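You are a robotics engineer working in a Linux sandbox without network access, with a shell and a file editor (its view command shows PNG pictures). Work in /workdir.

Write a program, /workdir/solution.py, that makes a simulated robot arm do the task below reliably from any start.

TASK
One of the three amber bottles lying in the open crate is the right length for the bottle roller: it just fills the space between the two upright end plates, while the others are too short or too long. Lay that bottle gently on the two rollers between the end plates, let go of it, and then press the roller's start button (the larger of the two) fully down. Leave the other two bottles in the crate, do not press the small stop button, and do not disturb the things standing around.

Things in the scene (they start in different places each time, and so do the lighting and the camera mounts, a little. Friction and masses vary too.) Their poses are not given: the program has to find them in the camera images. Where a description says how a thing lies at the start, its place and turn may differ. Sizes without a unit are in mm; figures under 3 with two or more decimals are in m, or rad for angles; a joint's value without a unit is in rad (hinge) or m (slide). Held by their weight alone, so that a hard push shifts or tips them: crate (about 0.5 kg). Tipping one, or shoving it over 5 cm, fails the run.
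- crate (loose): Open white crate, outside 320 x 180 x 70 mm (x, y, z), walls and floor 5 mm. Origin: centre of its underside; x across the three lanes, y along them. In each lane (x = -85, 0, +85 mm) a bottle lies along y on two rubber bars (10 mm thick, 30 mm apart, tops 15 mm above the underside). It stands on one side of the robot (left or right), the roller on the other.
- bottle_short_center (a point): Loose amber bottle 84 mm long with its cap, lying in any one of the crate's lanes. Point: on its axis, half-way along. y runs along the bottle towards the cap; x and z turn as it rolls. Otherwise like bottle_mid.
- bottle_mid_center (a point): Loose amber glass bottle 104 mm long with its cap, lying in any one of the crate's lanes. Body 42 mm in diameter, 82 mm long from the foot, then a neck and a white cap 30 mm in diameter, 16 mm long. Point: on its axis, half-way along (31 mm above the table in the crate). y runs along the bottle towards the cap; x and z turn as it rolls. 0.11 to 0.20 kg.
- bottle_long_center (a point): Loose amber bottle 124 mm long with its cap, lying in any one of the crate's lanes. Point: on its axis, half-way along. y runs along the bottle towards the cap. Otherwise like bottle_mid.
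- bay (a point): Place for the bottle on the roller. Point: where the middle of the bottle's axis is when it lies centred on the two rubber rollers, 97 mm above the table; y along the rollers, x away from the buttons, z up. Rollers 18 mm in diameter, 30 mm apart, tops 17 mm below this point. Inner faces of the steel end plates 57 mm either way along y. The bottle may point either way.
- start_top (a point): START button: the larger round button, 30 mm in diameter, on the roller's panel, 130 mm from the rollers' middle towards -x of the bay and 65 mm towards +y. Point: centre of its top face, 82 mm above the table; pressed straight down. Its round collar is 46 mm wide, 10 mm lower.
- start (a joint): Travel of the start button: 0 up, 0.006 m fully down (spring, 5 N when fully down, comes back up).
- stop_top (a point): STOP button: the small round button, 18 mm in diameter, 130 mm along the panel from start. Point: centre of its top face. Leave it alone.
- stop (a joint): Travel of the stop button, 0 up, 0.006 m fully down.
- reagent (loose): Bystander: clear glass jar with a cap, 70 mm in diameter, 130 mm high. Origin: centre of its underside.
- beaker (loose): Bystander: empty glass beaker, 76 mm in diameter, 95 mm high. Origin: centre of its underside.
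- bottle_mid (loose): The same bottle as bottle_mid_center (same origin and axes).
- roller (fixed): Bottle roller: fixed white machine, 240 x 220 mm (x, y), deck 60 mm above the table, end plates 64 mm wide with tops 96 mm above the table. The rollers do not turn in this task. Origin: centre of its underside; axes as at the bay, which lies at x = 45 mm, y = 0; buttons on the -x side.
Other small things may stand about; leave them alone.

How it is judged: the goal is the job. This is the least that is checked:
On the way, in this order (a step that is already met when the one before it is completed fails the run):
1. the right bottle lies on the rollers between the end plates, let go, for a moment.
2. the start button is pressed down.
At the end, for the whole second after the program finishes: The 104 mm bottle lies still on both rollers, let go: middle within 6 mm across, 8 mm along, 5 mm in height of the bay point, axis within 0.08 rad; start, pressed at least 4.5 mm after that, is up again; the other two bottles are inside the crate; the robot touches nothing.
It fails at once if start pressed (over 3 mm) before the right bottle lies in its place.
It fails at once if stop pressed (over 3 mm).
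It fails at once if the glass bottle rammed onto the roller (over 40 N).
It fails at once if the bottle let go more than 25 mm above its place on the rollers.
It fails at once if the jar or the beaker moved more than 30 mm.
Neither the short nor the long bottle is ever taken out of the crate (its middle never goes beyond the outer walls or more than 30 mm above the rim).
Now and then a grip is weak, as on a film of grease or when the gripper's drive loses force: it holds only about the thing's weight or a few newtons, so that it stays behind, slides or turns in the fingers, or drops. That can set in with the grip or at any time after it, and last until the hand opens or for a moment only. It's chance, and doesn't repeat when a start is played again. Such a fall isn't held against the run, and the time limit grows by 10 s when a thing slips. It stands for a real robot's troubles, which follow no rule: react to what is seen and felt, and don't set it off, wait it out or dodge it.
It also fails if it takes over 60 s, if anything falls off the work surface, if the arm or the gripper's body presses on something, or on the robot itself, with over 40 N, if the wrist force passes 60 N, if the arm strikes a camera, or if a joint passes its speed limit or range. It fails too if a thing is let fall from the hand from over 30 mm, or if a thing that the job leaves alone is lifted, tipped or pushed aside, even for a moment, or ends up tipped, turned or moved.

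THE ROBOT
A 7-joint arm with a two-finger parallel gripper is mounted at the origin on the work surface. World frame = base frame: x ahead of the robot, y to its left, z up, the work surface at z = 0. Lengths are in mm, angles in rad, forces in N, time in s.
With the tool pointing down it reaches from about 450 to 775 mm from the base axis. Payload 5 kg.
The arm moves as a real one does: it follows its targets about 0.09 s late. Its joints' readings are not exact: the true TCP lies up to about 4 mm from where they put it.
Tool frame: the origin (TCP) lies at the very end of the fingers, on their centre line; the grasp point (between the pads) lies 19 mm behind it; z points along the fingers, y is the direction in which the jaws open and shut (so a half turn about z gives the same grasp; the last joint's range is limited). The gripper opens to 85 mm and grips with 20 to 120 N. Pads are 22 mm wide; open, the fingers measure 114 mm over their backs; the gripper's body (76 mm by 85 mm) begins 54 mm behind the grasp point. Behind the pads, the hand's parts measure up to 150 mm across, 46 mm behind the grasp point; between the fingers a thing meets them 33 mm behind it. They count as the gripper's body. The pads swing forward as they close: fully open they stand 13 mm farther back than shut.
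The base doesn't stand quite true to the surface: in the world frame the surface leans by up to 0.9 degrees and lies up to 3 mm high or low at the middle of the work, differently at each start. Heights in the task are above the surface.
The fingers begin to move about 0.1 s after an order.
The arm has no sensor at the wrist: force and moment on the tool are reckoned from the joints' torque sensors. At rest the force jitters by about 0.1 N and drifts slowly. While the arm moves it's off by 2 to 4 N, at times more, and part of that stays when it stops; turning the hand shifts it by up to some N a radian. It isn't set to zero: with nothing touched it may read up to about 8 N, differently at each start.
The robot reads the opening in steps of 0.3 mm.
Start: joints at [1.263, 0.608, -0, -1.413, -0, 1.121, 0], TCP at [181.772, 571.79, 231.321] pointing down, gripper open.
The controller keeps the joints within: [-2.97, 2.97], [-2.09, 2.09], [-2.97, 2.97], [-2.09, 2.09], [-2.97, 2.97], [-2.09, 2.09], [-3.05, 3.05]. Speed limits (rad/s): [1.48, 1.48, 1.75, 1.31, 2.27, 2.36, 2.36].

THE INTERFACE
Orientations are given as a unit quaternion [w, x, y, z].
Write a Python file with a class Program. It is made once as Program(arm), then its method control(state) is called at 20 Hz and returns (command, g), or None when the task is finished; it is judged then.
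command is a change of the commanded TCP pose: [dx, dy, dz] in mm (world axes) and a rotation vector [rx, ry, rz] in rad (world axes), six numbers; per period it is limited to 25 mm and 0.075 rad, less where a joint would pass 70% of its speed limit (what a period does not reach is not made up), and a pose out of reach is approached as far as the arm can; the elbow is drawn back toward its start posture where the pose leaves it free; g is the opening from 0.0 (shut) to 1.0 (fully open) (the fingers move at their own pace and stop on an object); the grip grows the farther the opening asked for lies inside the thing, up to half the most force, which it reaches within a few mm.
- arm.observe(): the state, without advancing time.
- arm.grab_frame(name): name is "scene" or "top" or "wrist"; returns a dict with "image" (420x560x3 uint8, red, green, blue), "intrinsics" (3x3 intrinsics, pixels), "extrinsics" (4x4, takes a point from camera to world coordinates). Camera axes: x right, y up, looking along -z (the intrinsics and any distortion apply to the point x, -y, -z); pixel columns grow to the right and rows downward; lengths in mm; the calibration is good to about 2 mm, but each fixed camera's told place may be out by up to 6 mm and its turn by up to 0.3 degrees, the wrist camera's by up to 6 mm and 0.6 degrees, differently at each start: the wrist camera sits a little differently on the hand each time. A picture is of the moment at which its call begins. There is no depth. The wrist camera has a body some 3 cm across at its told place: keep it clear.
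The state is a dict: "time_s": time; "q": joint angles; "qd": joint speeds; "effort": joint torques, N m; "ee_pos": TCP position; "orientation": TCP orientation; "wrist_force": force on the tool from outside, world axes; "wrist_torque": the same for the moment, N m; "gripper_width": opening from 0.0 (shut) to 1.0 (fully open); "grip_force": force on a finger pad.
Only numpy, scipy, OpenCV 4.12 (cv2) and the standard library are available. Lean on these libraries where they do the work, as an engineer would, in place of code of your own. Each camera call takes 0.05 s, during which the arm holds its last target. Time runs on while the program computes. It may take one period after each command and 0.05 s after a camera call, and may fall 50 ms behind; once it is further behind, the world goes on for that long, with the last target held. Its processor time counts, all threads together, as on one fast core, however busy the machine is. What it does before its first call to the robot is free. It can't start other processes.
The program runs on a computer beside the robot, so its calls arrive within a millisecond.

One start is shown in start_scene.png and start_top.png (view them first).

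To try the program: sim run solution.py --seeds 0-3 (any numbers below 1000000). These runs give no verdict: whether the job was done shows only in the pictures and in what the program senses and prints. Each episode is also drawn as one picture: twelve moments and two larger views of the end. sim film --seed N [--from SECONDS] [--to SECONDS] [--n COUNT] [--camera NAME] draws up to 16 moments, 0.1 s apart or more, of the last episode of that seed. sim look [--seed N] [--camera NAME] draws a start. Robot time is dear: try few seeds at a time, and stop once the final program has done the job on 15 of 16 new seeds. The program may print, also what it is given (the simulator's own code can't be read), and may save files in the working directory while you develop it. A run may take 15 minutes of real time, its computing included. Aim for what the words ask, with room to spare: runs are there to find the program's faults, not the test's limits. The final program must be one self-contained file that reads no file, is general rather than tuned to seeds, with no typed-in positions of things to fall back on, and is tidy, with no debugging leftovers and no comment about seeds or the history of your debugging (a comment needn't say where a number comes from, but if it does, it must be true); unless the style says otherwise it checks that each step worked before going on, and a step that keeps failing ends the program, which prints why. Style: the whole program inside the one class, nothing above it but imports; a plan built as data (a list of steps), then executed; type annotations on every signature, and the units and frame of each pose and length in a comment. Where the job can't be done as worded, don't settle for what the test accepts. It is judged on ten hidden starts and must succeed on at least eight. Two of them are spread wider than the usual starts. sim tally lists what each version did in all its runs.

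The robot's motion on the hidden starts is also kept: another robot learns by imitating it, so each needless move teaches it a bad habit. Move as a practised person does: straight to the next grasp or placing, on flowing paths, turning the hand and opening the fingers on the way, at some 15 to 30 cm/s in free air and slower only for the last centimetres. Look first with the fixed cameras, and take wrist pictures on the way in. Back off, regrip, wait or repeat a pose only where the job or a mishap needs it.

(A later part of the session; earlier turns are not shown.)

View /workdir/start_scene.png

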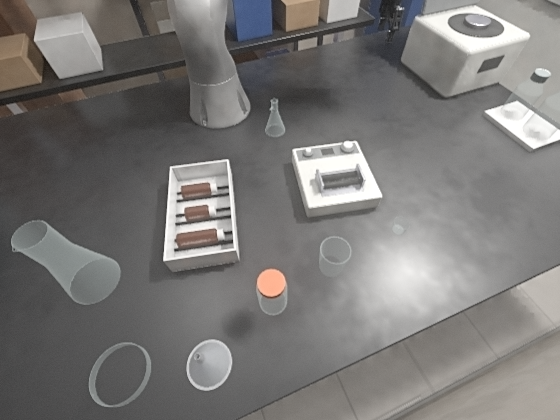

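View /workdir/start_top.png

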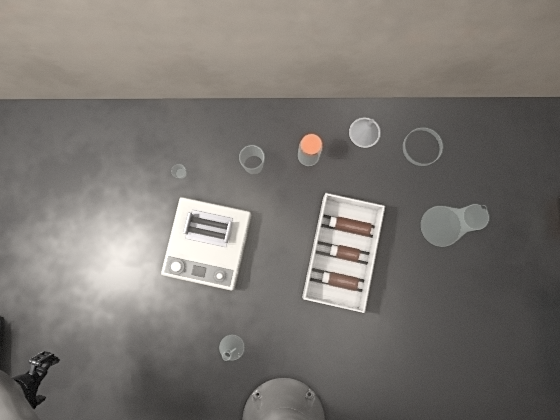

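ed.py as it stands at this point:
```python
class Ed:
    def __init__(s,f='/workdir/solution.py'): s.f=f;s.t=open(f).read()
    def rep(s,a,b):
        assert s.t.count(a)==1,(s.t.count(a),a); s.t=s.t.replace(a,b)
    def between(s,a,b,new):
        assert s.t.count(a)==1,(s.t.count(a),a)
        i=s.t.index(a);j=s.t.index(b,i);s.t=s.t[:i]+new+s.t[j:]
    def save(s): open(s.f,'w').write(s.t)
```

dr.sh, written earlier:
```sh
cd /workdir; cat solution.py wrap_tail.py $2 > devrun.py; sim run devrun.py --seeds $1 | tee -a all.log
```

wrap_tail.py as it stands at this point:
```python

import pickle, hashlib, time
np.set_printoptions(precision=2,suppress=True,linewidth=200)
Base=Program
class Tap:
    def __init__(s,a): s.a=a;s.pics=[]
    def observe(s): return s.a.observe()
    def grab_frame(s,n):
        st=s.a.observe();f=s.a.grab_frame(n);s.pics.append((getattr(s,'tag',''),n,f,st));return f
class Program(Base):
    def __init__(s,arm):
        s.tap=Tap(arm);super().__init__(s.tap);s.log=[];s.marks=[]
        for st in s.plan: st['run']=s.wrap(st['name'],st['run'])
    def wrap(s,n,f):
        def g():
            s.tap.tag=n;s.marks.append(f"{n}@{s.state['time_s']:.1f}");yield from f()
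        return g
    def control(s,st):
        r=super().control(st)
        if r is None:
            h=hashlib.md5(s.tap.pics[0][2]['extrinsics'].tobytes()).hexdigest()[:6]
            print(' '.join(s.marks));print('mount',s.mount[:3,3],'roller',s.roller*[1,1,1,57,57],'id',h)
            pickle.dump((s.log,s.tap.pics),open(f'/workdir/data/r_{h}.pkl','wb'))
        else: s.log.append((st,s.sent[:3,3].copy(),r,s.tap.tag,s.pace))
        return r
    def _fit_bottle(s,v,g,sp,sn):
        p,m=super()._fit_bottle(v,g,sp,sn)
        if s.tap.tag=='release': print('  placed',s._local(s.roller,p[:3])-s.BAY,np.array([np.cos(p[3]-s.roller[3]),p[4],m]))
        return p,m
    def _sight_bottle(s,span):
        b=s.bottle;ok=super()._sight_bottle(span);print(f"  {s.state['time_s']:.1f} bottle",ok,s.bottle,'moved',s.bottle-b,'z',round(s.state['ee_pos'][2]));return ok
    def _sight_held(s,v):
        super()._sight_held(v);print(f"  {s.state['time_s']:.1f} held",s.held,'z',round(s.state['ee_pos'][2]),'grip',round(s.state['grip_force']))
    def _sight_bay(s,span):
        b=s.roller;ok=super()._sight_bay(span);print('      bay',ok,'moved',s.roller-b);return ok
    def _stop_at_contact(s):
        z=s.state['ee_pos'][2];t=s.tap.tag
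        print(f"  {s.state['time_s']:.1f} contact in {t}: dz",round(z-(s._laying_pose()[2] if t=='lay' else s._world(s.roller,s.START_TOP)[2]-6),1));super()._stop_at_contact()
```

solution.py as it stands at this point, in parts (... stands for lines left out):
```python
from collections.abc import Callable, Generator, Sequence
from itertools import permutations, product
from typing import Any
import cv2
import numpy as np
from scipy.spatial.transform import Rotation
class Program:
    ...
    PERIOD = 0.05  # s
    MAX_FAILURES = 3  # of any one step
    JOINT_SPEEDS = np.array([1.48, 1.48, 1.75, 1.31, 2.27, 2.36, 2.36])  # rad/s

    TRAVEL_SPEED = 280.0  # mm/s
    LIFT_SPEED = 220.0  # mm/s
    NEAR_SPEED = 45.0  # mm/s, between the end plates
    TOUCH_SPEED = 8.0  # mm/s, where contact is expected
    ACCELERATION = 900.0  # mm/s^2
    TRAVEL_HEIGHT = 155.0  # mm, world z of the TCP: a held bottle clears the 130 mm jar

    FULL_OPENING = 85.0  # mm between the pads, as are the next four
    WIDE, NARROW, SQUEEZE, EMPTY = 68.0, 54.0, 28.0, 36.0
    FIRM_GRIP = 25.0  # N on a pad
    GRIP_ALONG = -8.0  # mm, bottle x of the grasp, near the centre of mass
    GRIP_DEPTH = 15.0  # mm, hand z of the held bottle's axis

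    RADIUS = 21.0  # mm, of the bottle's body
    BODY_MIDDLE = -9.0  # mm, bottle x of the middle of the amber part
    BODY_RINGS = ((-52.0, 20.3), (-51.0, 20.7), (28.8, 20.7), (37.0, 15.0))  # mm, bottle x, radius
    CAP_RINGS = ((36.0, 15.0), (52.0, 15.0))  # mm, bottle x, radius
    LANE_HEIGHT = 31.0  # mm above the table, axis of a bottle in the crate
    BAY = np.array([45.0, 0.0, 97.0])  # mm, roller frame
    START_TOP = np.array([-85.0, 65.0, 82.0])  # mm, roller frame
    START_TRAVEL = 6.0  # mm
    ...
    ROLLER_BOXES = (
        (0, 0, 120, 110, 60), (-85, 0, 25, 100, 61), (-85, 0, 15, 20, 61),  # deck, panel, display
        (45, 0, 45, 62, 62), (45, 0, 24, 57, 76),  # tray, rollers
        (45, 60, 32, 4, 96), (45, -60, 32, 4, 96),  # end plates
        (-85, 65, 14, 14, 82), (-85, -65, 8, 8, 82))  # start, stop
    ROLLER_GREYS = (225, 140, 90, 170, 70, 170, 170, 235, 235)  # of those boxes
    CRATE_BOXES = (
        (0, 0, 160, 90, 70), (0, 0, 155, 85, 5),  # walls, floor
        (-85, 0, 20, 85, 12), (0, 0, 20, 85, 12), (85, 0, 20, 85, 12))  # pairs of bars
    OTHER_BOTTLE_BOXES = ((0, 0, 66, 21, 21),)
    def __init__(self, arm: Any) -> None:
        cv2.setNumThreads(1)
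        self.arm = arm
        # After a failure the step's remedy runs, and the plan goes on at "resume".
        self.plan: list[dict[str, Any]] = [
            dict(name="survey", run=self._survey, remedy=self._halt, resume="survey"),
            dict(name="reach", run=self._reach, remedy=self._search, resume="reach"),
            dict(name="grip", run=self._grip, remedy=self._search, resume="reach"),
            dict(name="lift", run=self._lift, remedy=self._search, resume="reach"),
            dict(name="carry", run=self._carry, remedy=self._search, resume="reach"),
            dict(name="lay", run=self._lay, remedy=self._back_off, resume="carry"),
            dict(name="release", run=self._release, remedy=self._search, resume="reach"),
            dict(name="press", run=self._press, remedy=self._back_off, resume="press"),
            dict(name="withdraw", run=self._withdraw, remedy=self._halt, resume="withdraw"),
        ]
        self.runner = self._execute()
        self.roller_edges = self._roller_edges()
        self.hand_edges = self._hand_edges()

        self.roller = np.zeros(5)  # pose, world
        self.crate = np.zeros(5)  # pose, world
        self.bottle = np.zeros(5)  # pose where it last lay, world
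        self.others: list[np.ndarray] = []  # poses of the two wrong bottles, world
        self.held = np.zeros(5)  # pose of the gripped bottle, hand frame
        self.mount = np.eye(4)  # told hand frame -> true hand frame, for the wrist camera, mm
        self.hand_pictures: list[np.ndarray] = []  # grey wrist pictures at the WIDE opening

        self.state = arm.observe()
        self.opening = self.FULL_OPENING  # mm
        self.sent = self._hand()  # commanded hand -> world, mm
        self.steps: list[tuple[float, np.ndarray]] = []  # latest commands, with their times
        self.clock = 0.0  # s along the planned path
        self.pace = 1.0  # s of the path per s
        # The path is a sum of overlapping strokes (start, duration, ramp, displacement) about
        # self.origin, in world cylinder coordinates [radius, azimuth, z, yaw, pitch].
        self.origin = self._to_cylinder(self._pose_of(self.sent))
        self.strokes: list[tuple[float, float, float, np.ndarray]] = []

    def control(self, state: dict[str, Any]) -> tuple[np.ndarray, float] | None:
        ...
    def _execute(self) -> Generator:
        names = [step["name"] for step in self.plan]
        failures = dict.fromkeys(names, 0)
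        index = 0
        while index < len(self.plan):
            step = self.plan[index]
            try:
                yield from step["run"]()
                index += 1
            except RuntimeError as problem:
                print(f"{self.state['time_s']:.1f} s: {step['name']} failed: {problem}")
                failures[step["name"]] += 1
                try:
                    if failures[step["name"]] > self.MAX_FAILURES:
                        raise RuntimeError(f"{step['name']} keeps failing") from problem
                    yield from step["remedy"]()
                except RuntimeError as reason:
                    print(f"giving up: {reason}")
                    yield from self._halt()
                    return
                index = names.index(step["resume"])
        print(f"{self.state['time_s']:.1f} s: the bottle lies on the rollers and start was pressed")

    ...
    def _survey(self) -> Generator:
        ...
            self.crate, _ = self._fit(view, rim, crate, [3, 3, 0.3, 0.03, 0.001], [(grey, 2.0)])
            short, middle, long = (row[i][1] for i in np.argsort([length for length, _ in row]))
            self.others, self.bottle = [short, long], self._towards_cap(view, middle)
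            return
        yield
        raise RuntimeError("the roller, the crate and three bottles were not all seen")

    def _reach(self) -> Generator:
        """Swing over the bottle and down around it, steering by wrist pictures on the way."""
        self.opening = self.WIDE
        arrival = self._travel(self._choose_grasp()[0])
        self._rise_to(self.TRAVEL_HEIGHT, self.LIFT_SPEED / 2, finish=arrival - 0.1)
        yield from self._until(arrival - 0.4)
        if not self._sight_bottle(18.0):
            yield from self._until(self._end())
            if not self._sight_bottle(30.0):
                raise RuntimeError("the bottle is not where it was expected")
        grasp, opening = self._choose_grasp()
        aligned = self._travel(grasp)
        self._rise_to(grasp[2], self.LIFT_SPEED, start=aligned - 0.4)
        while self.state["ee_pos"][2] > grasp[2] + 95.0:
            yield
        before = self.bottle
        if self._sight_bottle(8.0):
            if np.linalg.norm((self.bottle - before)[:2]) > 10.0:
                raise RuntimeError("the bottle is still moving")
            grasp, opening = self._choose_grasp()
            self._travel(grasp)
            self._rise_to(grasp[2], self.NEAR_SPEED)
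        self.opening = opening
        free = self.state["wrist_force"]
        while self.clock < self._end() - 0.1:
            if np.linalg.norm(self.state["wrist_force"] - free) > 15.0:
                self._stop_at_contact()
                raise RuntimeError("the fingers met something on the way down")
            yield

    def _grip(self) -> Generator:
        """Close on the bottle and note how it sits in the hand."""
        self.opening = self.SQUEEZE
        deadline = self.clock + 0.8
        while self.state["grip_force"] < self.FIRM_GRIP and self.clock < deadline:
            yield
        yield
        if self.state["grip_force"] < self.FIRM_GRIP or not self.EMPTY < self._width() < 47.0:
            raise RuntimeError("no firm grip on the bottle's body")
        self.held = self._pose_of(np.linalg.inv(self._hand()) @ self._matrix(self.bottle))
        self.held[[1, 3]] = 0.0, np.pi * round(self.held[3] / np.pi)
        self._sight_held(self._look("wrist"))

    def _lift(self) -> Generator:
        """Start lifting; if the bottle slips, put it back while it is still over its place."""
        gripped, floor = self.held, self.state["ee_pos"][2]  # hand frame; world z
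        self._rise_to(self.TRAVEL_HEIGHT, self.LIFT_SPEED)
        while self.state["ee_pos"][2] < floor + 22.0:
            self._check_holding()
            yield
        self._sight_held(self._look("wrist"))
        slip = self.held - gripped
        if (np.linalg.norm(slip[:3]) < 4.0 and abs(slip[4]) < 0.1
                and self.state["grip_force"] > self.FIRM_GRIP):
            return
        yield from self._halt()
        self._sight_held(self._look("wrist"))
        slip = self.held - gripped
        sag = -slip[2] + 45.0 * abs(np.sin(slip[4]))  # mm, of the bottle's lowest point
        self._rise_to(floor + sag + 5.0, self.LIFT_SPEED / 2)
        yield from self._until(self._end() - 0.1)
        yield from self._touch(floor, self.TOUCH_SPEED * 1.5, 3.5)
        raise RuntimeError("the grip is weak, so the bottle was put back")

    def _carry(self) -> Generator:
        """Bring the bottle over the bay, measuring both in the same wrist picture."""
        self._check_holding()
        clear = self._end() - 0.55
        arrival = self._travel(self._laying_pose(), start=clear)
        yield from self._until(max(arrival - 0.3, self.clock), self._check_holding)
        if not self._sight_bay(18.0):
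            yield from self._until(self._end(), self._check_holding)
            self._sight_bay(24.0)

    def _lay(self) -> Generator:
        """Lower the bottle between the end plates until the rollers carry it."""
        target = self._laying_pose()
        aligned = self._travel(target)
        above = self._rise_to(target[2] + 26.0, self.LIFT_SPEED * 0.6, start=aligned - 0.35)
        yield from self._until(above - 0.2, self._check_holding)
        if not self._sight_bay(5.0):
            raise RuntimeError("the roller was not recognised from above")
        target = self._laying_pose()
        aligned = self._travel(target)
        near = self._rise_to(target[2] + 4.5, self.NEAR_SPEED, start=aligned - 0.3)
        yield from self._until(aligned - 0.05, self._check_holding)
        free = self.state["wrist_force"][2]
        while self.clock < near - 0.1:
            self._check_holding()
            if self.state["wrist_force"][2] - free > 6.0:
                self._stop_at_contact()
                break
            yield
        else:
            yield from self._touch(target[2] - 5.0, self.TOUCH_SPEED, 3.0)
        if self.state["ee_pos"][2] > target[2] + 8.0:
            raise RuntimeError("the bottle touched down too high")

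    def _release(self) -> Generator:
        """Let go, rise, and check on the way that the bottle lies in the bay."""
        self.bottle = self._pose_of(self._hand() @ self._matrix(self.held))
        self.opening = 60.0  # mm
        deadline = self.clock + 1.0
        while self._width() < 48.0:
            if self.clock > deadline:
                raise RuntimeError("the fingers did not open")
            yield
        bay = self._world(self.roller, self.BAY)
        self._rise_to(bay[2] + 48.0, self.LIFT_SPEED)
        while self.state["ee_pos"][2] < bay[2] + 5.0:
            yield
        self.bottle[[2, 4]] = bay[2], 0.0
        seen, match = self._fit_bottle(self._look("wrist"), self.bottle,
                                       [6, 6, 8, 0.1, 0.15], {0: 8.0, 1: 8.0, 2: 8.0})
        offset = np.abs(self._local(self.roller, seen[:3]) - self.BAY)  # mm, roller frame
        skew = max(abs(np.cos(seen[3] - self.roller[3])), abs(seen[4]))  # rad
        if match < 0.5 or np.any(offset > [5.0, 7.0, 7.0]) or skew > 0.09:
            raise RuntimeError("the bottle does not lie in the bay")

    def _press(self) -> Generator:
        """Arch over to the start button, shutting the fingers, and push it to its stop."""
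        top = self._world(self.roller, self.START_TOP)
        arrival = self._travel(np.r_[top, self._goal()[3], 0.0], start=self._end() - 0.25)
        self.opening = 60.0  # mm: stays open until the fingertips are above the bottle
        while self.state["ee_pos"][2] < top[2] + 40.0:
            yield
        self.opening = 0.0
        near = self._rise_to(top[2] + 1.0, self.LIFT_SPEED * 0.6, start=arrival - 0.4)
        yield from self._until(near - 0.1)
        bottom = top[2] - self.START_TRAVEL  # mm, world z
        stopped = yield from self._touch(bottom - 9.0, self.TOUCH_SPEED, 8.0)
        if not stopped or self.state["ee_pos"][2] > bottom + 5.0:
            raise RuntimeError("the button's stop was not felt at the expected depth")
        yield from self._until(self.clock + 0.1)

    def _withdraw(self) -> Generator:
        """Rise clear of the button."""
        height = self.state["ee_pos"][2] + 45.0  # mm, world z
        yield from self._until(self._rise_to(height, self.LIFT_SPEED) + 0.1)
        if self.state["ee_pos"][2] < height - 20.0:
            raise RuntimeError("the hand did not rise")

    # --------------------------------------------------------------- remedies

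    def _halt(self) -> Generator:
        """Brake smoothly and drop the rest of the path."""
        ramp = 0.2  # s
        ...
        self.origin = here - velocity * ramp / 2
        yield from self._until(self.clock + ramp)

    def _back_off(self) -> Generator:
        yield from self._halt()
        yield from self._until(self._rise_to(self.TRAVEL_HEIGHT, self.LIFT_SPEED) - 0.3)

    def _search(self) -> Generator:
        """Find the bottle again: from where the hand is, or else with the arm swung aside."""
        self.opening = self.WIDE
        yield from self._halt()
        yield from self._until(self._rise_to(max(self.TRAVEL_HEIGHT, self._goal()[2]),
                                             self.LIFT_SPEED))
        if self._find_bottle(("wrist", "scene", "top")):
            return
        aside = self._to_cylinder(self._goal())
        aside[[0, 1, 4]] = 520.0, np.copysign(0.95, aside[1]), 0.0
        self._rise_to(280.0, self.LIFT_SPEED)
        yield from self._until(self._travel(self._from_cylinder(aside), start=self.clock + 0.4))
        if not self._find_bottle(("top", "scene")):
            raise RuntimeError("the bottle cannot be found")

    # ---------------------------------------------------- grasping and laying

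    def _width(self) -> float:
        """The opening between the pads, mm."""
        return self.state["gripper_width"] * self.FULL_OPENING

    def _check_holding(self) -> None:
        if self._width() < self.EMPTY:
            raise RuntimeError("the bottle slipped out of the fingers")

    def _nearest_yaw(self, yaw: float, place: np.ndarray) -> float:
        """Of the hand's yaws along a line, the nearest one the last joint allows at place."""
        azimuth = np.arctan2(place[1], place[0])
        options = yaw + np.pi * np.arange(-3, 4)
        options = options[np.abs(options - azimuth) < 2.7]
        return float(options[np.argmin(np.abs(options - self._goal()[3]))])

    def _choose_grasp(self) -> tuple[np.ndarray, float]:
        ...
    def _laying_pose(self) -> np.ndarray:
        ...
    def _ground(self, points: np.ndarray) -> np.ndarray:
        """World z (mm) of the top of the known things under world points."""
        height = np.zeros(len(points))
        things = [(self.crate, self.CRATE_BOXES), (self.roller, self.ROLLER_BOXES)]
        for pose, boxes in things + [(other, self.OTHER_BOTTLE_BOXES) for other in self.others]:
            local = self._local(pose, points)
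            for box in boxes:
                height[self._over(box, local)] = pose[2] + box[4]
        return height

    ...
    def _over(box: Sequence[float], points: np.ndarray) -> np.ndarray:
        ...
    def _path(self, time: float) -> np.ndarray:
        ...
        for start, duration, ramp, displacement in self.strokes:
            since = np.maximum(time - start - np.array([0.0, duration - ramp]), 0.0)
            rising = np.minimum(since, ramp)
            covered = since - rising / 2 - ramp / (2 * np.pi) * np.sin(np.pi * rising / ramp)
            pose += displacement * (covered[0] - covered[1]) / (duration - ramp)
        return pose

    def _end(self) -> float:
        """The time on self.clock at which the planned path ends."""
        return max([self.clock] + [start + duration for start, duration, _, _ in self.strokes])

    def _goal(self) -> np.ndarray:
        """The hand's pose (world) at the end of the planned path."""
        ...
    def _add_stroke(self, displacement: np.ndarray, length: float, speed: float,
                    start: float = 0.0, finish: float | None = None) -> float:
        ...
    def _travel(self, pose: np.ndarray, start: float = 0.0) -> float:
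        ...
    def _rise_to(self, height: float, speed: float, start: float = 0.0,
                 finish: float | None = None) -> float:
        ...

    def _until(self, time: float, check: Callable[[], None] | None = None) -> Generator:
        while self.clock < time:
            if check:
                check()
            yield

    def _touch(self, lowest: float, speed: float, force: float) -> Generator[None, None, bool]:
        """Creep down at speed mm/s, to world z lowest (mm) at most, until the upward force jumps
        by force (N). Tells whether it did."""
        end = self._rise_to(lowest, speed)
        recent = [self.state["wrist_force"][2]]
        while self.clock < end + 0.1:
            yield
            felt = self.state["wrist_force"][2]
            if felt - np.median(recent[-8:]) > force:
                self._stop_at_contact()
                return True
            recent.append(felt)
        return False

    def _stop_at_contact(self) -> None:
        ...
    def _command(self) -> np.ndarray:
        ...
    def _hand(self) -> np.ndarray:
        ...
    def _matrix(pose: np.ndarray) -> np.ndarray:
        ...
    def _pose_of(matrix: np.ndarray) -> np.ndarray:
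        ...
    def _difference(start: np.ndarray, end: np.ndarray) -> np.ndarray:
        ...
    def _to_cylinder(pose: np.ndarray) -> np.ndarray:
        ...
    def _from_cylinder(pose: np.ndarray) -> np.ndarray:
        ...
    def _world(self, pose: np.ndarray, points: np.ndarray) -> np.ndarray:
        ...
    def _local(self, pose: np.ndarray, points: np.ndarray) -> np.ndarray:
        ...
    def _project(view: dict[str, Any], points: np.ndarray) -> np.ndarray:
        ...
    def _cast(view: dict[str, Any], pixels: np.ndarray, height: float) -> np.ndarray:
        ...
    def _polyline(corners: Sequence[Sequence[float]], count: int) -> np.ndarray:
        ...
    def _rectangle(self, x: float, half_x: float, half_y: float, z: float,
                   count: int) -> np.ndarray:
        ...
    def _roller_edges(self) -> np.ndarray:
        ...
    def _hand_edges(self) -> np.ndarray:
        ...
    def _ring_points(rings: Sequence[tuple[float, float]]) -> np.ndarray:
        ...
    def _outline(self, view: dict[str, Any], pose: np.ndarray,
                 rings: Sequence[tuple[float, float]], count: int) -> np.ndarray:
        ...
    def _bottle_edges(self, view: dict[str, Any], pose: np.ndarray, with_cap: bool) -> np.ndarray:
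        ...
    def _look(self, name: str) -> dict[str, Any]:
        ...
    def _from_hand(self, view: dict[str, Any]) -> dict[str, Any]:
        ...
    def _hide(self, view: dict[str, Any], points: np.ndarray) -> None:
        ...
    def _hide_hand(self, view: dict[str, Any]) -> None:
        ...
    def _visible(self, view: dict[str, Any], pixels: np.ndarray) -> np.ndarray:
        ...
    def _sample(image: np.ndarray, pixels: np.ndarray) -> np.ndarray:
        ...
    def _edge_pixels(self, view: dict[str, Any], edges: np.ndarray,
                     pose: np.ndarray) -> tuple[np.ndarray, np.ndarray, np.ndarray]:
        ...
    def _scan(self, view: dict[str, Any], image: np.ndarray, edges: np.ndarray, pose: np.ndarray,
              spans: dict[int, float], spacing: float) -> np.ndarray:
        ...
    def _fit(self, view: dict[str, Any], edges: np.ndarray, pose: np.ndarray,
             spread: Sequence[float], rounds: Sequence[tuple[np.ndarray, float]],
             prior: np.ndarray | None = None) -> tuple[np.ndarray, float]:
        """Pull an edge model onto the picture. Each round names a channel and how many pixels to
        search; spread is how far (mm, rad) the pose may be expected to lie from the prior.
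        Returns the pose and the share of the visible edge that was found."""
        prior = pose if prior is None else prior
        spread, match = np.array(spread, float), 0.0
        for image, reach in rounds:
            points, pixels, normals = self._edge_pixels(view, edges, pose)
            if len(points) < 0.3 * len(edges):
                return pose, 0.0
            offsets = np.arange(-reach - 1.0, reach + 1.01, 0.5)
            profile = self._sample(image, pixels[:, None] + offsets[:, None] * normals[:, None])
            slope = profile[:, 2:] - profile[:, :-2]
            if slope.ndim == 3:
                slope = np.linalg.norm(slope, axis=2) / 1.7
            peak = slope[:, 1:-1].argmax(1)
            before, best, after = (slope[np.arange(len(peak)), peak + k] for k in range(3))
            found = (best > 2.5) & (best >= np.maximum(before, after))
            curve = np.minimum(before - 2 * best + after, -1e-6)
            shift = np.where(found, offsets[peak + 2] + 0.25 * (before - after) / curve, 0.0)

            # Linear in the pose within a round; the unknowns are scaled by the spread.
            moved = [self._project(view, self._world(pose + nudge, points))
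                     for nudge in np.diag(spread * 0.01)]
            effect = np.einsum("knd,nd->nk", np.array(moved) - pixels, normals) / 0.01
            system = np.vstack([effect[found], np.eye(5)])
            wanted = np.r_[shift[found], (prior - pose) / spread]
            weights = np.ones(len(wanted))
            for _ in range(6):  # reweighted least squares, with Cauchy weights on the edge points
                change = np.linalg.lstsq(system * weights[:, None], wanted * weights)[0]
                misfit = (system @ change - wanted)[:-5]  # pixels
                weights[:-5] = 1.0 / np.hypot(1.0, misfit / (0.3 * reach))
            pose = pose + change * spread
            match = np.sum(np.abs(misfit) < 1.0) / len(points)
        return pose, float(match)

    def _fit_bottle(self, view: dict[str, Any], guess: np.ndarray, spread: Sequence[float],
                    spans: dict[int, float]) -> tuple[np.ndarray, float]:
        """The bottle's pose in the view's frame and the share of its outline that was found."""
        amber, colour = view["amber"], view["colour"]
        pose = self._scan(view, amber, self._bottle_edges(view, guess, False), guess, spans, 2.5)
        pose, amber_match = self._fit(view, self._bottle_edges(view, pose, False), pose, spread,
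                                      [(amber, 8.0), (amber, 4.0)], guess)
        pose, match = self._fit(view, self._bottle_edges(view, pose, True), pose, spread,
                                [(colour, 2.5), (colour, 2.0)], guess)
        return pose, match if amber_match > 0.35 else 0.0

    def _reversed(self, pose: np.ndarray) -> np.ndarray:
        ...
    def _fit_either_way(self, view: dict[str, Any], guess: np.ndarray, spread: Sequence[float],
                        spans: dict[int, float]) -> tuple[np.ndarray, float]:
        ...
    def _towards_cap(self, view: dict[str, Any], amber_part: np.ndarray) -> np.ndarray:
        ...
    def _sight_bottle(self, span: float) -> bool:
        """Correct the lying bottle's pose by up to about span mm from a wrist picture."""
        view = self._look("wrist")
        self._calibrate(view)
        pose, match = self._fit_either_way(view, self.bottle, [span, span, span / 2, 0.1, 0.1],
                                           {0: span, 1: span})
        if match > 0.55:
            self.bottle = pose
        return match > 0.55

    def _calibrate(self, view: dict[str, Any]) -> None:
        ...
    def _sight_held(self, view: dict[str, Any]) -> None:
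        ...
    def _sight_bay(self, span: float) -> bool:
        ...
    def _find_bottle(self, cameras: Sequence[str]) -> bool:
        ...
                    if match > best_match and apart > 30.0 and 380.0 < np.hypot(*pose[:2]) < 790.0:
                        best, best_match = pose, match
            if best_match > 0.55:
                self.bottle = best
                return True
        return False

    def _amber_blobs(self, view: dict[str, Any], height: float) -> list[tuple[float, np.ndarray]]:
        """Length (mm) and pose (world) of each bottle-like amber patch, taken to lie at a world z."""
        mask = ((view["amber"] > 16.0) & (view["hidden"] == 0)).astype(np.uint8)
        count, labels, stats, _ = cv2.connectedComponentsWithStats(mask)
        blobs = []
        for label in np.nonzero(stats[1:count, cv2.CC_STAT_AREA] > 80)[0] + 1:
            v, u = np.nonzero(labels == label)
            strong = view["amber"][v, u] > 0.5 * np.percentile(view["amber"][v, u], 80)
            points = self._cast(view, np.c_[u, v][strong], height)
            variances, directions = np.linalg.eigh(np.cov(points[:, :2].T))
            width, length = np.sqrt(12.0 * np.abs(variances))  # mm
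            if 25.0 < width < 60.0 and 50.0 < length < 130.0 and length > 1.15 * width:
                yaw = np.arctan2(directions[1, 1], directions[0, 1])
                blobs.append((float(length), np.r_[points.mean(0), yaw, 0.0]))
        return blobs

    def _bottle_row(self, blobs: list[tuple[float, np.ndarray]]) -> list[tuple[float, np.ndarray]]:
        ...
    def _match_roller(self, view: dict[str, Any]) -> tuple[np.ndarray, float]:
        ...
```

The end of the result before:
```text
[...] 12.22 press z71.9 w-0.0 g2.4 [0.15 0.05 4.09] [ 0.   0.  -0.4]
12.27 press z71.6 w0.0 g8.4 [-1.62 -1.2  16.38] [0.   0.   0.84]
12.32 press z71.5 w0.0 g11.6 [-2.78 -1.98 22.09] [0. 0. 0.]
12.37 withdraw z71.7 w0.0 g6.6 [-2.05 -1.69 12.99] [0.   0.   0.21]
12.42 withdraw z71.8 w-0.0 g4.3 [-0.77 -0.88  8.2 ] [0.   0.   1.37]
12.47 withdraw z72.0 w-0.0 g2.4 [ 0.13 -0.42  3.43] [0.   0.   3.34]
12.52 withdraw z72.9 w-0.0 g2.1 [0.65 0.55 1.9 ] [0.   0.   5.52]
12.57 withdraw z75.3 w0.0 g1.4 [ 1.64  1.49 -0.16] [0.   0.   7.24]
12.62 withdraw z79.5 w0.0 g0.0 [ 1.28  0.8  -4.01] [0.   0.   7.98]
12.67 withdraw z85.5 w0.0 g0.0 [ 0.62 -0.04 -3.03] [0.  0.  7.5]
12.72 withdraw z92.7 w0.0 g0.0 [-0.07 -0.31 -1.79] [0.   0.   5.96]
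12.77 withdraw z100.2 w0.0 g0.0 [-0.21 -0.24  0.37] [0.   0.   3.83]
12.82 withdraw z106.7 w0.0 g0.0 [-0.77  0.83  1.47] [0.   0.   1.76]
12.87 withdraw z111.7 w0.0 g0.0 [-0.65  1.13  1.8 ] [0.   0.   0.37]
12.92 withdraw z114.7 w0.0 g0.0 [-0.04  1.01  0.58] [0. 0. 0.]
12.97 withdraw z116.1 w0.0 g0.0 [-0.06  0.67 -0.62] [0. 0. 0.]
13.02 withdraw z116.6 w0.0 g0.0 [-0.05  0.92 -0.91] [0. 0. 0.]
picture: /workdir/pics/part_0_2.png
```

```bash
cd /workdir; python3 - <<'E'
from ed import Ed
e=Ed()
e.rep("TOUCH_SPEED = 8.0","TOUCH_SPEED = 6.5")
e.rep("FIRM_GRIP = 25.0  # N on a pad","FIRM_GRIP = 22.0  # N on a pad")
e.rep('''        # After a failure the step's remedy runs, and the plan goes on at "resume".
''','''        # After a failure the step's remedy runs. The plan then goes on at the step that the
        # remedy names, or else at "resume".
''')
e.rep('''                    yield from step["remedy"]()
''','''                    resume = yield from step["remedy"]()
''')
e.rep('names.index(step["resume"])','names.index(resume or step["resume"])')
e.rep('''        self.held = np.zeros(5)  # pose of the gripped bottle, hand frame
''','''        self.registered = False  # whether the wrist camera has corrected the survey
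        self.held = np.zeros(5)  # pose of the gripped bottle, hand frame
        self.slipped = False  # whether it has moved in the fingers since they closed
''')
e.between("    def _reach(self)","    def _withdraw",'''    def _reach(self) -> Generator:
        """Swing over the bottle and down around it, steering by wrist pictures on the way."""
        self.opening = self.WIDE
        grasp, here = self._choose_grasp()[0], self._goal()
        if here[2] > self.TRAVEL_HEIGHT:
            arrival = self._travel(grasp)
            self._rise_to(self.TRAVEL_HEIGHT, self.LIFT_SPEED / 2, finish=arrival - 0.1)
        elif np.linalg.norm((grasp - here)[:2]) > 25.0:
            clear = self._rise_to(self.TRAVEL_HEIGHT, self.LIFT_SPEED) - 0.4
            arrival = self._travel(grasp, start=clear)
        else:
            arrival = self._travel(grasp)
        yield from self._until(arrival - 0.4)
        if not self._sight_bottle(18.0):
            yield from self._until(self._end())
            if not self._sight_bottle(30.0):
                raise RuntimeError("the bottle is not where it was expected")
        grasp, self.opening = self._choose_grasp()
        self._rise_to(grasp[2], self.LIFT_SPEED, start=self._travel(grasp) - 0.4)
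        yield
        yield from self._until_past(grasp[2] + 95.0, -1)
        before = self.bottle
        if self._sight_bottle(8.0):
            if np.linalg.norm((self.bottle - before)[:2]) > 10.0:
                raise RuntimeError("the bottle is still moving")
            grasp, self.opening = self._choose_grasp()
            self._travel(grasp)
            self._rise_to(grasp[2], self.NEAR_SPEED)
        free = self.state["wrist_force"]
        while self.clock < self._end() - 0.1:
            if np.linalg.norm(self.state["wrist_force"] - free) > 15.0:
                self._stop_at_contact()
                raise RuntimeError("the fingers met something on the way down")
            yield

    def _grip(self) -> Generator:
        """Close on the bottle and note how it sits in the hand."""
        self.opening = self.SQUEEZE
        deadline = self.clock + 0.8
        while self.state["grip_force"] < self.FIRM_GRIP and self.clock < deadline:
            yield
        yield
        if self.state["grip_force"] < self.FIRM_GRIP or not self.EMPTY < self._width() < 47.0:
            raise RuntimeError("no firm grip on the bottle's body")
        guess = self._pose_of(np.linalg.inv(self._hand()) @ self._matrix(self.bottle))
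        guess[[1, 3]] = 0.0, np.pi * round(guess[3] / np.pi)  # the jaws centre and align it
        pose, match = self._fit_held(self._look("wrist"), guess)
        self.held, self.slipped = pose if match > 0.5 else guess, False

    def _lift(self) -> Generator:
        """Start lifting; if the grip gives way, put the bottle back while it is over its place."""
        gripped, floor = self.held, self.state["ee_pos"][2]  # hand frame; mm, world z
        end = self._rise_to(self.TRAVEL_HEIGHT, self.LIFT_SPEED)
        while (self.state["ee_pos"][2] < floor + 22.0 and self.clock < end
               and self.state["grip_force"] > self.FIRM_GRIP):
            yield
        if self.state["grip_force"] > self.FIRM_GRIP:
            self._sight_held(self._look("wrist"))
            slip = self.held - gripped
            if np.linalg.norm(slip[:3]) < 4.0 and abs(slip[4]) < 0.1:
                return
        yield from self._halt()
        self._check_holding()
        self._sight_held(self._look("wrist"))
        slip = self.held - gripped
        resting = floor - slip[2] + 45.0 * abs(np.sin(slip[4]))  # mm, world z of the TCP
        if self._goal()[2] > resting + 5.0:
            near = self._rise_to(resting + 4.0, self.LIFT_SPEED / 2)
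            yield from self._until(near - 0.1, self._check_holding)
            yield from self._touch(resting - 2.0, 3.5)
        raise RuntimeError("the grip gave way, so the bottle was put back")

    def _carry(self) -> Generator:
        """Bring the bottle over the bay, measuring both in the same wrist picture."""
        self._check_holding()
        arrival = self._travel(self._laying_pose(), start=self._end() - 0.55)
        yield from self._until(arrival - 0.3, self._check_holding)
        if not self._sight_bay(18.0):
            yield from self._until(self._end(), self._check_holding)
            self._sight_bay(30.0)

    def _lay(self) -> Generator:
        """Lower the bottle between the end plates until the rollers carry it."""
        target = self._laying_pose()
        aligned = self._travel(target)
        above = self._rise_to(target[2] + 26.0, self.LIFT_SPEED * 0.6, start=aligned - 0.35)
        yield from self._until(above - 0.2, self._check_holding)
        if not self._sight_bay(5.0):
            raise RuntimeError("the roller was not recognised from above")
        target, grip = self._laying_pose(), self.state["grip_force"]
        aligned = self._travel(target)
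        margin = 7.0 if self.slipped else 4.0  # mm
        near = self._rise_to(target[2] + margin, self.NEAR_SPEED, start=aligned - 0.3)
        yield from self._until(aligned - 0.05, self._check_holding)
        free, touched = self.state["wrist_force"][2], False
        while self.clock < near - 0.1 and not touched:
            self._check_holding()
            if self.state["wrist_force"][2] - free > 6.0:
                self._stop_at_contact()
                touched = True
            elif abs(self.state["grip_force"] - grip) > 8.0:  # it may now hang lower: creep
                yield from self._halt()
                break
            yield
        if not touched:
            yield from self._touch(target[2] - 5.0, 3.0)
        self._check_holding()
        if self.state["ee_pos"][2] > target[2] + 8.0:
            raise RuntimeError("the bottle touched down too high")

    def _release(self) -> Generator:
        """Let go, rise, and check on the way that the bottle lies in the bay."""
        bay = self._world(self.roller, self.BAY)
        self.bottle = np.r_[bay, self._goal()[3] + self.held[3], 0.0]
        self.opening = 60.0  # mm
        deadline = self.clock + 1.0
        while self._width() < 48.0:
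            if self.clock > deadline:
                raise RuntimeError("the fingers did not open")
            yield
        self._rise_to(bay[2] + 48.0, self.LIFT_SPEED)
        yield from self._until_past(bay[2] + 5.0, 1)
        seen, match = self._fit_bottle(self._look("wrist"), self.bottle,
                                       [6, 6, 8, 0.1, 0.15], {0: 8.0, 1: 8.0, 2: 8.0})
        if match < 0.5 or not self._in_bay(seen):
            raise RuntimeError("the bottle does not lie in the bay")

    def _press(self) -> Generator:
        """Arch over to the start button, shutting the fingers, and push it to its stop."""
        top = self._world(self.roller, self.START_TOP)
        arrival = self._travel(np.r_[top, self._goal()[3], 0.0], start=self._end() - 0.25)
        yield from self._until_past(top[2] + 40.0, 1)  # the fingertips are above the bottle
        self.opening = 0.0
        near = self._rise_to(top[2] - 0.5, self.LIFT_SPEED * 0.6, start=arrival - 0.4)
        yield from self._until(near - 0.1)
        bottom = top[2] - self.START_TRAVEL  # mm, world z
        stopped = yield from self._touch(bottom - 9.0, 8.0)
        if not stopped or self.state["ee_pos"][2] > bottom + 5.0:
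            raise RuntimeError("the button's stop was not felt at the expected depth")
        yield from self._until(self.clock + 0.1)

''')
e.between("    def _search(self)","    # ---------------------------------------------------- grasping",'''    def _search(self) -> Generator[None, None, str | None]:
        """Find the bottle again: from where the hand is, or else with the arm swung aside.
        Names the press step if it turns out to lie in the bay."""
        self.opening = max(self.opening, self.NARROW)
        yield from self._halt()
        height = max(self.bottle[2] + 60.0, self._goal()[2])  # mm, world z
        yield from self._until(self._rise_to(height, self.LIFT_SPEED) - 0.2)
        if (yield from self._find_at_rest(("wrist",))):
            seen = self._sight_roller(self._look("wrist"), 12.0)
            return "press" if seen and self._in_bay(self.bottle) else None
        if (yield from self._find_at_rest(("scene", "top"))):
            return None
        aside = self._to_cylinder(self._goal())
        aside[[0, 1, 4]] = 560.0, np.copysign(0.95, aside[1]), 0.0
        clear = self._rise_to(280.0, self.LIFT_SPEED) - 0.5
        yield from self._until(self._travel(self._from_cylinder(aside), start=clear))
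        if (yield from self._find_at_rest(("top", "scene"))):
            return None
        raise RuntimeError("the bottle cannot be found")

    def _find_at_rest(self, cameras: Sequence[str]) -> Generator[None, None, bool]:
        """Watch the bottle with the first camera that sees it, until it lies still."""
        for camera in cameras:
            earlier, deadline = None, self.clock + 4.0
            while (pose := self._find_bottle(camera)) is not None:
                moved = np.inf if earlier is None else np.linalg.norm((pose - earlier)[:2])  # mm
                if moved < 3.0 or self.clock > deadline:
                    self.bottle = pose
                    return True
                earlier = pose
                yield from self._until(self.clock + 0.15)
        return False

''')
e.rep('''    def _nearest_yaw(''','''    def _in_bay(self, bottle: np.ndarray) -> bool:
        """Whether a bottle with this pose (world) lies on both rollers between the plates."""
        offset = np.abs(self._local(self.roller, bottle[:3]) - self.BAY)  # mm, roller frame
        skew = max(abs(np.cos(bottle[3] - self.roller[3])), abs(bottle[4]))
        return bool(np.all(offset < [5.0, 7.0, 6.0]) and skew < 0.08)

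    def _nearest_yaw(''')
e.rep("height = np.zeros(len(points))","height = np.full(len(points), self.crate[2])")
e.between("    def _touch","        recent = [",'''    def _until_past(self, height: float, direction: int) -> Generator:
        """Go on until the TCP is above (+1) or below (-1) a world z (mm), or the path is over."""
        while (self.state["ee_pos"][2] - height) * direction < 0 and self.clock < self._end(0.3):
            yield

    def _touch(self, lowest: float, force: float) -> Generator[None, None, bool]:
        """Creep down, to world z lowest (mm) at most, until the upward force jumps by force (N).
        Tells whether it did."""
        end = self._rise_to(lowest, self.TOUCH_SPEED)
''')
e.between("    def _end(self)","    def _goal",'''    def _end(self, delay: float = 0.0) -> float:
        """The time on self.clock at which the planned path has been over for delay s."""
        return max([self.clock] + [start + duration + delay for start, duration, *_ in self.strokes])

''')
e.rep('''        if match > 0.55:
            self.bottle = pose
        return match > 0.55
''','''        if match < 0.55:
            return False
        if not self.registered:  # the fixed camera's error is shared by all that it surveyed
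            middle = np.array([self.BODY_MIDDLE, 0.0, 0.0])
            error = self._world(pose, middle) - self._world(self.bottle, middle)  # mm, world
            for thing in (self.roller, self.crate, *self.others):
                thing[:3] += error
        self.bottle, self.registered = pose, True
        return True
''')
e.between("    def _sight_held","    def _amber_blobs",'''    def _fit_held(self, view: dict[str, Any], guess: np.ndarray) -> tuple[np.ndarray, float]:
        """As _fit_bottle, for the bottle between the fingers; poses in the hand frame."""
        view = self._from_hand(view)
        near = self._fit_bottle(view, guess, [6, 1, 4, 0.01, 0.1], {0: 5.0})
        if near[1] > 0.75:
            return near
        far = self._fit_bottle(view, guess, [20, 1, 10, 0.01, 0.5], {0: 25.0, 2: 15.0, 4: 0.75})
        return far if far[1] > near[1] else near

    def _sight_held(self, view: dict[str, Any]) -> None:
        """Note from a wrist view whether the bottle has slid or turned in the fingers."""
        pose, match = self._fit_held(view, self.held)
        if (match < 0.5 or pose[2] < -4.0) and self.state["grip_force"] < 0.5:
            raise RuntimeError("the bottle is no longer between the fingers")
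        noise = np.array([1.5, np.inf, 3.0, np.inf, 0.04])  # mm and rad, hand frame
        if match > 0.5 and np.any(np.abs(pose - self.held) > noise):
            self.held, self.slipped = pose, True

    def _sight_bay(self, span: float) -> bool:
        """Update the held bottle's pose and, by up to about span mm, the roller's."""
        view = self._look("wrist")
        self._sight_held(view)
        shape = self._ring_points(self.BODY_RINGS + self.CAP_RINGS) * 1.08  # mm, bottle frame
        self._hide(self._from_hand(view), self._world(self.held, shape))
        return self._sight_roller(view, span)

    def _sight_roller(self, view: dict[str, Any], span: float) -> bool:
        """Correct the roller's pose by up to about span mm from a wrist view."""
        grey, level = view["grey"], self.roller * [1, 1, 1, 1, 0]
        pose = self._scan(view, grey, self.roller_edges, self.roller, {0: span, 1: span}, 2.0)
        pose, match = self._fit(view, self.roller_edges, pose, [10, 10, 5, 0.03, 0.01],
                                [(grey, 6.0), (grey, 3.0), (grey, 2.0)], level)
        if match > 0.5:
            self.roller = pose
        return match > 0.5

    def _find_bottle(self, camera: str) -> np.ndarray | None:
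        """The right bottle's pose (world), if a camera sees it anywhere within reach."""
        view = self._look(camera)
        masked = dict(view, hidden=view["hidden"].copy())
        for other in self.others:
            self._hide(masked, self._world(other, self._ring_points(((-54, 23), (54, 23)))))
        spread, spans = [8, 8, 2, 0.1, 0.02], {0: 8.0, 1: 8.0}
        if camera == "wrist":  # near enough to tell height and slope
            spread, spans = [10, 10, 15, 0.2, 0.3], {0: 8.0, 1: 8.0, 2: 15.0, 4: 0.5}
        best, best_match = None, 0.55
        for height in (25.0, 90.0):  # mm, world z of an axis on the table or on the roller
            for length, part in self._amber_blobs(masked, height):
                rest = self._ground(part[None, :3])[0] + self.RADIUS  # mm, world z
                if abs(rest - height) > 45.0 or not 55.0 < length < 120.0:
                    continue
                part[:3] = self._cast(view, self._project(view, part[None, :3]), rest)[0]
                pose, match = self._fit_either_way(view, self._towards_cap(view, part), spread, spans)
                apart = min(np.linalg.norm((pose - other)[:2]) for other in self.others)  # mm
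                if match > best_match and apart > 30.0 and 380.0 < np.hypot(*pose[:2]) < 790.0:
                    best, best_match = pose, match
        return best

''')
e.rep("match = np.sum(np.abs(misfit) < 1.0) / len(points)","match = np.sum(np.abs(misfit) < max(1.0, 0.4 * reach)) / len(points)")
e.rep("return pose, match if amber_match > 0.35 else 0.0","return pose, (match + amber_match) / 2 if amber_match > 0.35 else 0.0")
e.save()
E
cat >> wrap_tail.py <<'E'
    def _find_bottle(s,c):
        r=super()._find_bottle(c);print(f"  {s.state['time_s']:.1f} find",c,r);return r
    def _fit_held(s,v,g):
        r=super()._fit_held(v,g);print(f"  {s.state['time_s']:.1f} held",r[0],round(r[1],2),'z',round(s.state['ee_pos'][2]),'grip',round(s.state['grip_force']));return r
E
python3 - <<'E'
t=open('/workdir/wrap_tail.py').read();i=t.index("    def _sight_held");j=t.index("    def _sight_bay");open('/workdir/wrap_tail.py','w').write(t[:i]+t[j:])
E
cat > drop.py <<'E'

Logged=Program
class Program(Logged):
    # test harness: lets the bottle slide out at a chosen share of the carry
    fired=None
    def control(s,st):
        r=super().control(st)
        if r is None: return r
        if s.fired is None and s.tap.tag=='carry':
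            share=[.15,.35,.55,.8,.93][int(abs(s.tap.pics[0][2]['extrinsics'][0,3])*1000)%5]
            a=s.bottle[:2];b=s._world(s.roller,s.BAY)[:2]
            if np.linalg.norm(st['ee_pos'][:2]-a)>share*np.linalg.norm(b-a): s.fired=st['time_s'];print('  DROP',share,st['time_s'],st['ee_pos'])
        if s.fired and st['time_s']<s.fired+.17: return r[0],43.5/85
        return r
E
bash dr.sh 8-12 drop.py
```

```text
seed 8: ran (10.93 s, 0.13 s of it while the program computed)
  peaks (forces smoothed over 0.04 s; joint_speed as a share of its limit): {'wrist_N': 10.16, 'joint_speed': 0.33}
  printed:
      2.3 bottle True [512.51 179.68  29.28   1.72   0.01] moved [-1.02  5.53 -1.72  0.01  0.01] z 181
      2.8 bottle True [512.06 180.47  29.01   1.71   0.  ] moved [-0.45  0.79 -0.27 -0.01 -0.01] z 95
      3.7 held [ 7.77  0.21 16.37  0.   -0.01] 0.93 z 14 grip 59
      4.1 held [ 7.8   0.18 16.06 -0.   -0.  ] 0.89 z 53 grip 61
      DROP 0.8 5.7333 [ 610.88 -131.5   154.95]
      6.0 held [  4.13  -0.2  -12.48   0.     0.02] 0.67 z 155 grip 0
    6.0 s: carry failed: the bottle is no longer between the fingers
      6.4 find wrist [ 679.91 -199.96   74.56    2.6     0.16]
      6.6 find wrist [ 764.39 -196.72   26.73    3.05    0.14]
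      6.9 find wrist None
      6.9 find scene None
      7.0 find top None
      9.4 find top None
      9.4 find scene None
    giving up: the bottle cannot be found
    survey@0.0 reach@0.1 grip@3.3 lift@3.7 carry@4.1
    mount [ 1.56 -2.37 -2.61] roller [ 563.1  -206.09   -1.82   -3.89   -0.  ] id 7ee25d
seed 9: ran (25.42 s, 0.12 s of it while the program computed)
  peaks (forces smoothed over 0.04 s; joint_speed as a share of its limit): {'wrist_N': 16.15, 'joint_speed': 0.67}
  printed:
      3.7 bottle True [ 407.71 -205.1    27.85    1.71   -0.01] moved [-5.21  1.88 -3.15  0.01 -0.01] z 177
      4.3 bottle True [ 407.93 -204.22   30.62    1.71   -0.  ] moved [ 0.22  0.88  2.77 -0.    0.01] z 95
      5.1 held [ 6.98  0.26 17.41 -0.   -0.02] 0.9 z 16 grip 59
      5.6 held [ 7.53  0.08 -2.23  0.   -0.01] 0.93 z 35 grip 9
    5.6 s: lift failed: the grip gave way, so the bottle was put back
      6.4 find wrist [ 407.9  -204.48   32.54    1.71   -0.01]
      6.6 find wrist [ 408.16 -204.55   31.11    1.71   -0.01]
      6.7 bottle True [ 408.1  -204.49   31.18    1.71   -0.01] moved [-0.06  0.06  0.07 -0.   -0.  ] z 91
      6.8 bottle True [ 408.09 -204.54   31.09    1.71   -0.01] moved [-0.01 -0.04 -0.09 -0.   -0.  ] z 91
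      7.8 held [ 7.53  0.23 16.81 -0.   -0.02] 0.93 z 16 grip 58
      8.3 held [ 7.69  0.19 16.52 -0.   -0.01] 0.91 z 55 grip 61
      DROP 0.35 9.375 [527.33 -86.   154.94]
    9.8 s: carry failed: the bottle slipped out of the fingers
      10.1 find wrist [608.43 -17.9   15.47   1.73   0.  ]
      10.3 find wrist [628.34 -14.77  15.35   1.72   0.  ]
      10.5 find wrist [647.74 -12.17  14.13   1.72  -0.01]
      10.7 find wrist [665.22  -8.56  15.68   1.73   0.  ]
      10.9 find wrist [678.64 -14.    30.97   8.19   0.5 ]
      11.1 find wrist None
      11.2 find scene [694.37  -4.54  17.09   1.73   0.  ]
      11.4 find scene [708.    -2.66  17.12   1.73   0.  ]
      11.6 find scene [720.69  -0.77  17.14   1.73   0.  ]
      11.8 find scene [732.13   0.96  17.1    1.74   0.  ]
      12.0 find scene [742.94   2.64  17.09   1.73   0.  ]
      12.2 find scene [752.08   4.08  17.29   1.73   0.  ]
      12.4 find scene [760.53   5.46  17.24   1.73   0.  ]
      12.6 find scene [767.94   6.52  17.19   1.73   0.  ]
      12.8 find scene [774.25   7.33  17.23   1.73   0.  ]
      13.0 find scene [779.77   8.31  17.52   1.74   0.  ]
      13.2 find scene [783.67   8.92  17.01   1.73   0.  ]
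      13.4 find scene [786.63   9.48  16.91   1.73   0.  ]
      13.6 find scene [788.68   9.81  16.72   1.73   0.  ]
      14.9 bottle True [796.36  13.3   14.87   1.73   0.  ] moved [ 7.67  3.48 -1.85 -0.    0.  ] z 155
      15.6 bottle True [794.96  12.79  15.47   1.73   0.01] moved [-1.4  -0.51  0.6   0.    0.01] z 77
      16.5 held [ 6.4  -0.13 16.22  0.01  0.01] 0.95 z 1 grip 61
      16.9 held [ 6.38 -0.13 15.41  0.01  0.01] 0.95 z 39 grip 61
      18.5 held [ 6.45 -0.02 15.77  0.    0.  ] 0.91 z 155 grip 61
          bay True moved [-4.89  2.13  1.3   0.01 -0.02]
      19.0 held [ 6.52  0.47 17.06 -0.   -0.01] 0.91 z 116 grip 61
          bay True moved [ 0.83 -1.19 -0.44 -0.    0.  ]
      20.3 contact in lay: dz 0.3
      placed [-0.24  0.73  1.2 ] [0.   0.01 0.95]
      23.3 contact in press: dz -0.2
    24.1 s: the bottle lies on the rollers and start was pressed
    survey@0.0 reach@0.1 grip@4.7 lift@5.1 reach@6.7 grip@7.4 lift@7.8 carry@8.3 reach@13.6 grip@16.1 lift@16.5 carry@16.9 lay@18.5 release@20.3 press@20.9 withdraw@23.4
    mount [ 0.21  2.15 -2.99] roller [562.28 188.5   -2.2   12.13  -0.86] id bbb4d6
seed 10: ran (12.22 s, 0.12 s of it while the program computed)
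  peaks (forces smoothed over 0.04 s; joint_speed as a share of its limit): {'wrist_N': 10.38, 'joint_speed': 0.43}
  printed:
      2.8 bottle True [592.59  74.54  29.04   1.4    0.  ] moved [-1.27  3.09 -1.96  0.02  0.  ] z 176
      3.4 bottle True [593.41  74.79  30.82   1.4   -0.  ] moved [ 0.82  0.25  1.78 -0.   -0.  ] z 95
      4.2 held [ 7.8   0.08 16.63 -0.   -0.01] 0.93 z 16 grip 59
      4.7 held [ 7.89  0.06 16.59 -0.   -0.  ] 0.95 z 54 grip 61
      DROP 0.15 5.225 [601.08  23.54 150.52]
    5.6 s: carry failed: the bottle slipped out of the fingers
      6.0 find wrist [630.45 -64.09  45.65   5.79   0.59]
      6.3 find wrist [652.92 -50.26  20.9    5.93  -0.01]
      6.5 find wrist [654.64 -45.59  21.32   6.     0.  ]
      6.8 find wrist [654.4  -45.65  22.04   5.99   0.01]
      8.9 bottle True [655.35 -45.92  18.44   6.    -0.04] moved [ 0.95 -0.26 -3.61  0.01 -0.05] z 155
    8.9 s: reach failed: there is no room for the fingers beside the bottle
      9.3 find wrist [654.85 -46.    17.28   6.    -0.05]
      9.5 find wrist [654.87 -46.07  17.41   6.    -0.05]
    9.5 s: reach failed: there is no room for the fingers beside the bottle
      9.9 find wrist [654.79 -46.02  17.17   6.    -0.05]
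      10.1 find wrist [654.82 -46.02  17.33   6.    -0.05]
    10.1 s: reach failed: there is no room for the fingers beside the bottle
      10.5 find wrist [654.9  -46.08  17.29   6.    -0.05]
      10.7 find wrist [654.85 -45.99  17.65   6.    -0.05]
    10.7 s: reach failed: there is no room for the fingers beside the bottle
    giving up: reach keeps failing
    survey@0.0 reach@0.1 grip@3.8 lift@4.2 carry@4.7 reach@6.8 reach@9.5 reach@10.1 reach@10.7
    mount [ 3.4  -4.2   1.58] roller [ 546.11 -224.88    1.06    9.81   -0.78] id dab8fe
seed 11: ran (11.02 s, 0.12 s of it while the program computed)
  peaks (forces smoothed over 0.04 s; joint_speed as a share of its limit): {'wrist_N': 14.02, 'joint_speed': 0.32}
  printed:
      2.5 bottle True [508.84 108.05  21.59   1.34  -0.01] moved [ 8.35  0.96 -9.41  0.01 -0.01] z 180
      3.1 bottle True [508.7  112.17  22.85   1.33  -0.01] moved [-0.14  4.12  1.26 -0.    0.  ] z 84
      3.9 held [ 7.94  0.31 18.27 -0.   -0.02] 0.9 z 8 grip 59
      4.4 held [ 7.94  0.2  17.9  -0.   -0.01] 0.91 z 47 grip 61
      DROP 0.35 5.175 [545.72  15.37 154.97]
    5.6 s: carry failed: the bottle slipped out of the fingers
      6.0 find wrist None
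      6.0 find scene [530.1  -16.26  11.14   9.04  -0.  ]
      6.3 find scene [527.76 -20.59  11.28   9.17  -0.  ]
      6.5 find scene [521.27 -18.91  11.47   9.18  -0.01]
      6.8 find scene [529.14 -21.11  11.3    9.17  -0.  ]
      7.0 find scene [528.94 -21.1   11.26   9.18  -0.  ]
    7.0 s: reach failed: there is no room for the fingers beside the bottle
      7.4 find wrist None
      7.5 find scene [529.75 -21.17  11.32   9.17  -0.  ]
      7.7 find scene [529.49 -21.05  11.32   9.19  -0.  ]
    7.7 s: reach failed: there is no room for the fingers beside the bottle
      8.1 find wrist None
      8.2 find scene [529.37 -21.25  11.29   9.18  -0.  ]
      8.4 find scene [526.61 -20.46  11.22   9.18  -0.01]
    8.4 s: reach failed: there is no room for the fingers beside the bottle
      8.8 find wrist None
      8.9 find scene [529.36 -21.14  11.3    9.19  -0.  ]
      9.1 find scene [526.1  -20.2   11.22   9.17  -0.01]
      9.3 find scene [529.44 -21.14  11.29   9.18  -0.  ]
      9.5 find scene [529.38 -21.14  11.34   9.18  -0.  ]
    9.5 s: reach failed: there is no room for the fingers beside the bottle
    giving up: reach keeps failing
    survey@0.0 reach@0.1 grip@3.5 lift@3.9 carry@4.4 reach@7.0 reach@7.7 reach@8.4 reach@9.5
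    mount [4.62 1.24 0.05] roller [ 529.13 -165.02   -9.3   -10.52   -0.  ] id 00beb4
seed 12: ran (19.42 s, 0.12 s of it while the program computed)
  peaks (forces smoothed over 0.04 s; joint_speed as a share of its limit): {'wrist_N': 21.28, 'joint_speed': 0.34}
  printed:
      4.0 bottle True [ 433.66 -255.97   31.32    1.41    0.01] moved [ 1.24  2.64  0.32 -0.01  0.01] z 176
      4.5 bottle True [ 434.08 -256.25   31.45    1.41    0.  ] moved [ 0.42 -0.27  0.13  0.   -0.  ] z 95
      5.4 held [ 7.62  0.17 15.86 -0.   -0.01] 0.93 z 17 grip 59
      5.8 held [ 7.59  0.17 15.16 -0.   -0.01] 0.93 z 55 grip 61
      DROP 0.35 6.9667 [ 542.54 -100.86  154.95]
    7.4 s: carry failed: the bottle slipped out of the fingers
      7.8 find wrist [585.32 -20.14  17.67   1.39  -0.  ]
      8.0 find wrist [590.62 -20.97  17.97   1.38   0.  ]
      8.3 find wrist [594.4  -21.2   18.87   1.39   0.01]
      8.5 find wrist [596.78 -22.03  18.14   1.38   0.  ]
      9.0 bottle True [597.9  -21.67  18.89   1.38   0.01] moved [1.13 0.36 0.74 0.   0.01] z 155
      9.6 bottle True [598.56 -21.46  20.15   1.38   0.02] moved [ 0.65  0.21  1.26 -0.    0.01] z 84
      10.5 held [ 7.47  0.21 16.13 -0.01 -0.02] 0.91 z 5 grip 59
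      10.9 held [ 7.39  0.28 16.37 -0.01 -0.03] 0.91 z 44 grip 61
      12.2 held [ 7.54  0.55 17.7  -0.01 -0.04] 0.89 z 155 grip 61
          bay True moved [-1.31  0.3  -0.9   0.    0.  ]
      12.7 held [ 7.85  0.33 16.87 -0.   -0.01] 0.91 z 116 grip 61
          bay True moved [-0.09 -0.49 -0.31 -0.   -0.  ]
      14.0 contact in lay: dz 0.2
      placed [-0.11  0.24  0.26] [ 0.   -0.01  0.86]
      17.3 contact in press: dz -2.0
    18.1 s: the bottle lies on the rollers and start was pressed
    survey@0.0 reach@0.1 grip@5.0 lift@5.4 carry@5.8 reach@8.6 grip@10.1 lift@10.5 carry@10.9 lay@12.2 release@14.0 press@14.7 withdraw@17.4
    mount [-1.8  -0.74 -5.07] roller [530.83 240.91  -1.66 -11.23  -0.14] id 2db527
seed 8 drawn, picture: /workdir/pics/film_34_8.png
seed 9 drawn, picture: /workdir/pics/film_34_9.png
seed 10 drawn, picture: /workdir/pics/film_34_10.png
seed 11 drawn, picture: /workdir/pics/film_34_11.png
seed 12 drawn, picture: /workdir/pics/film_34_12.png
5 run
```

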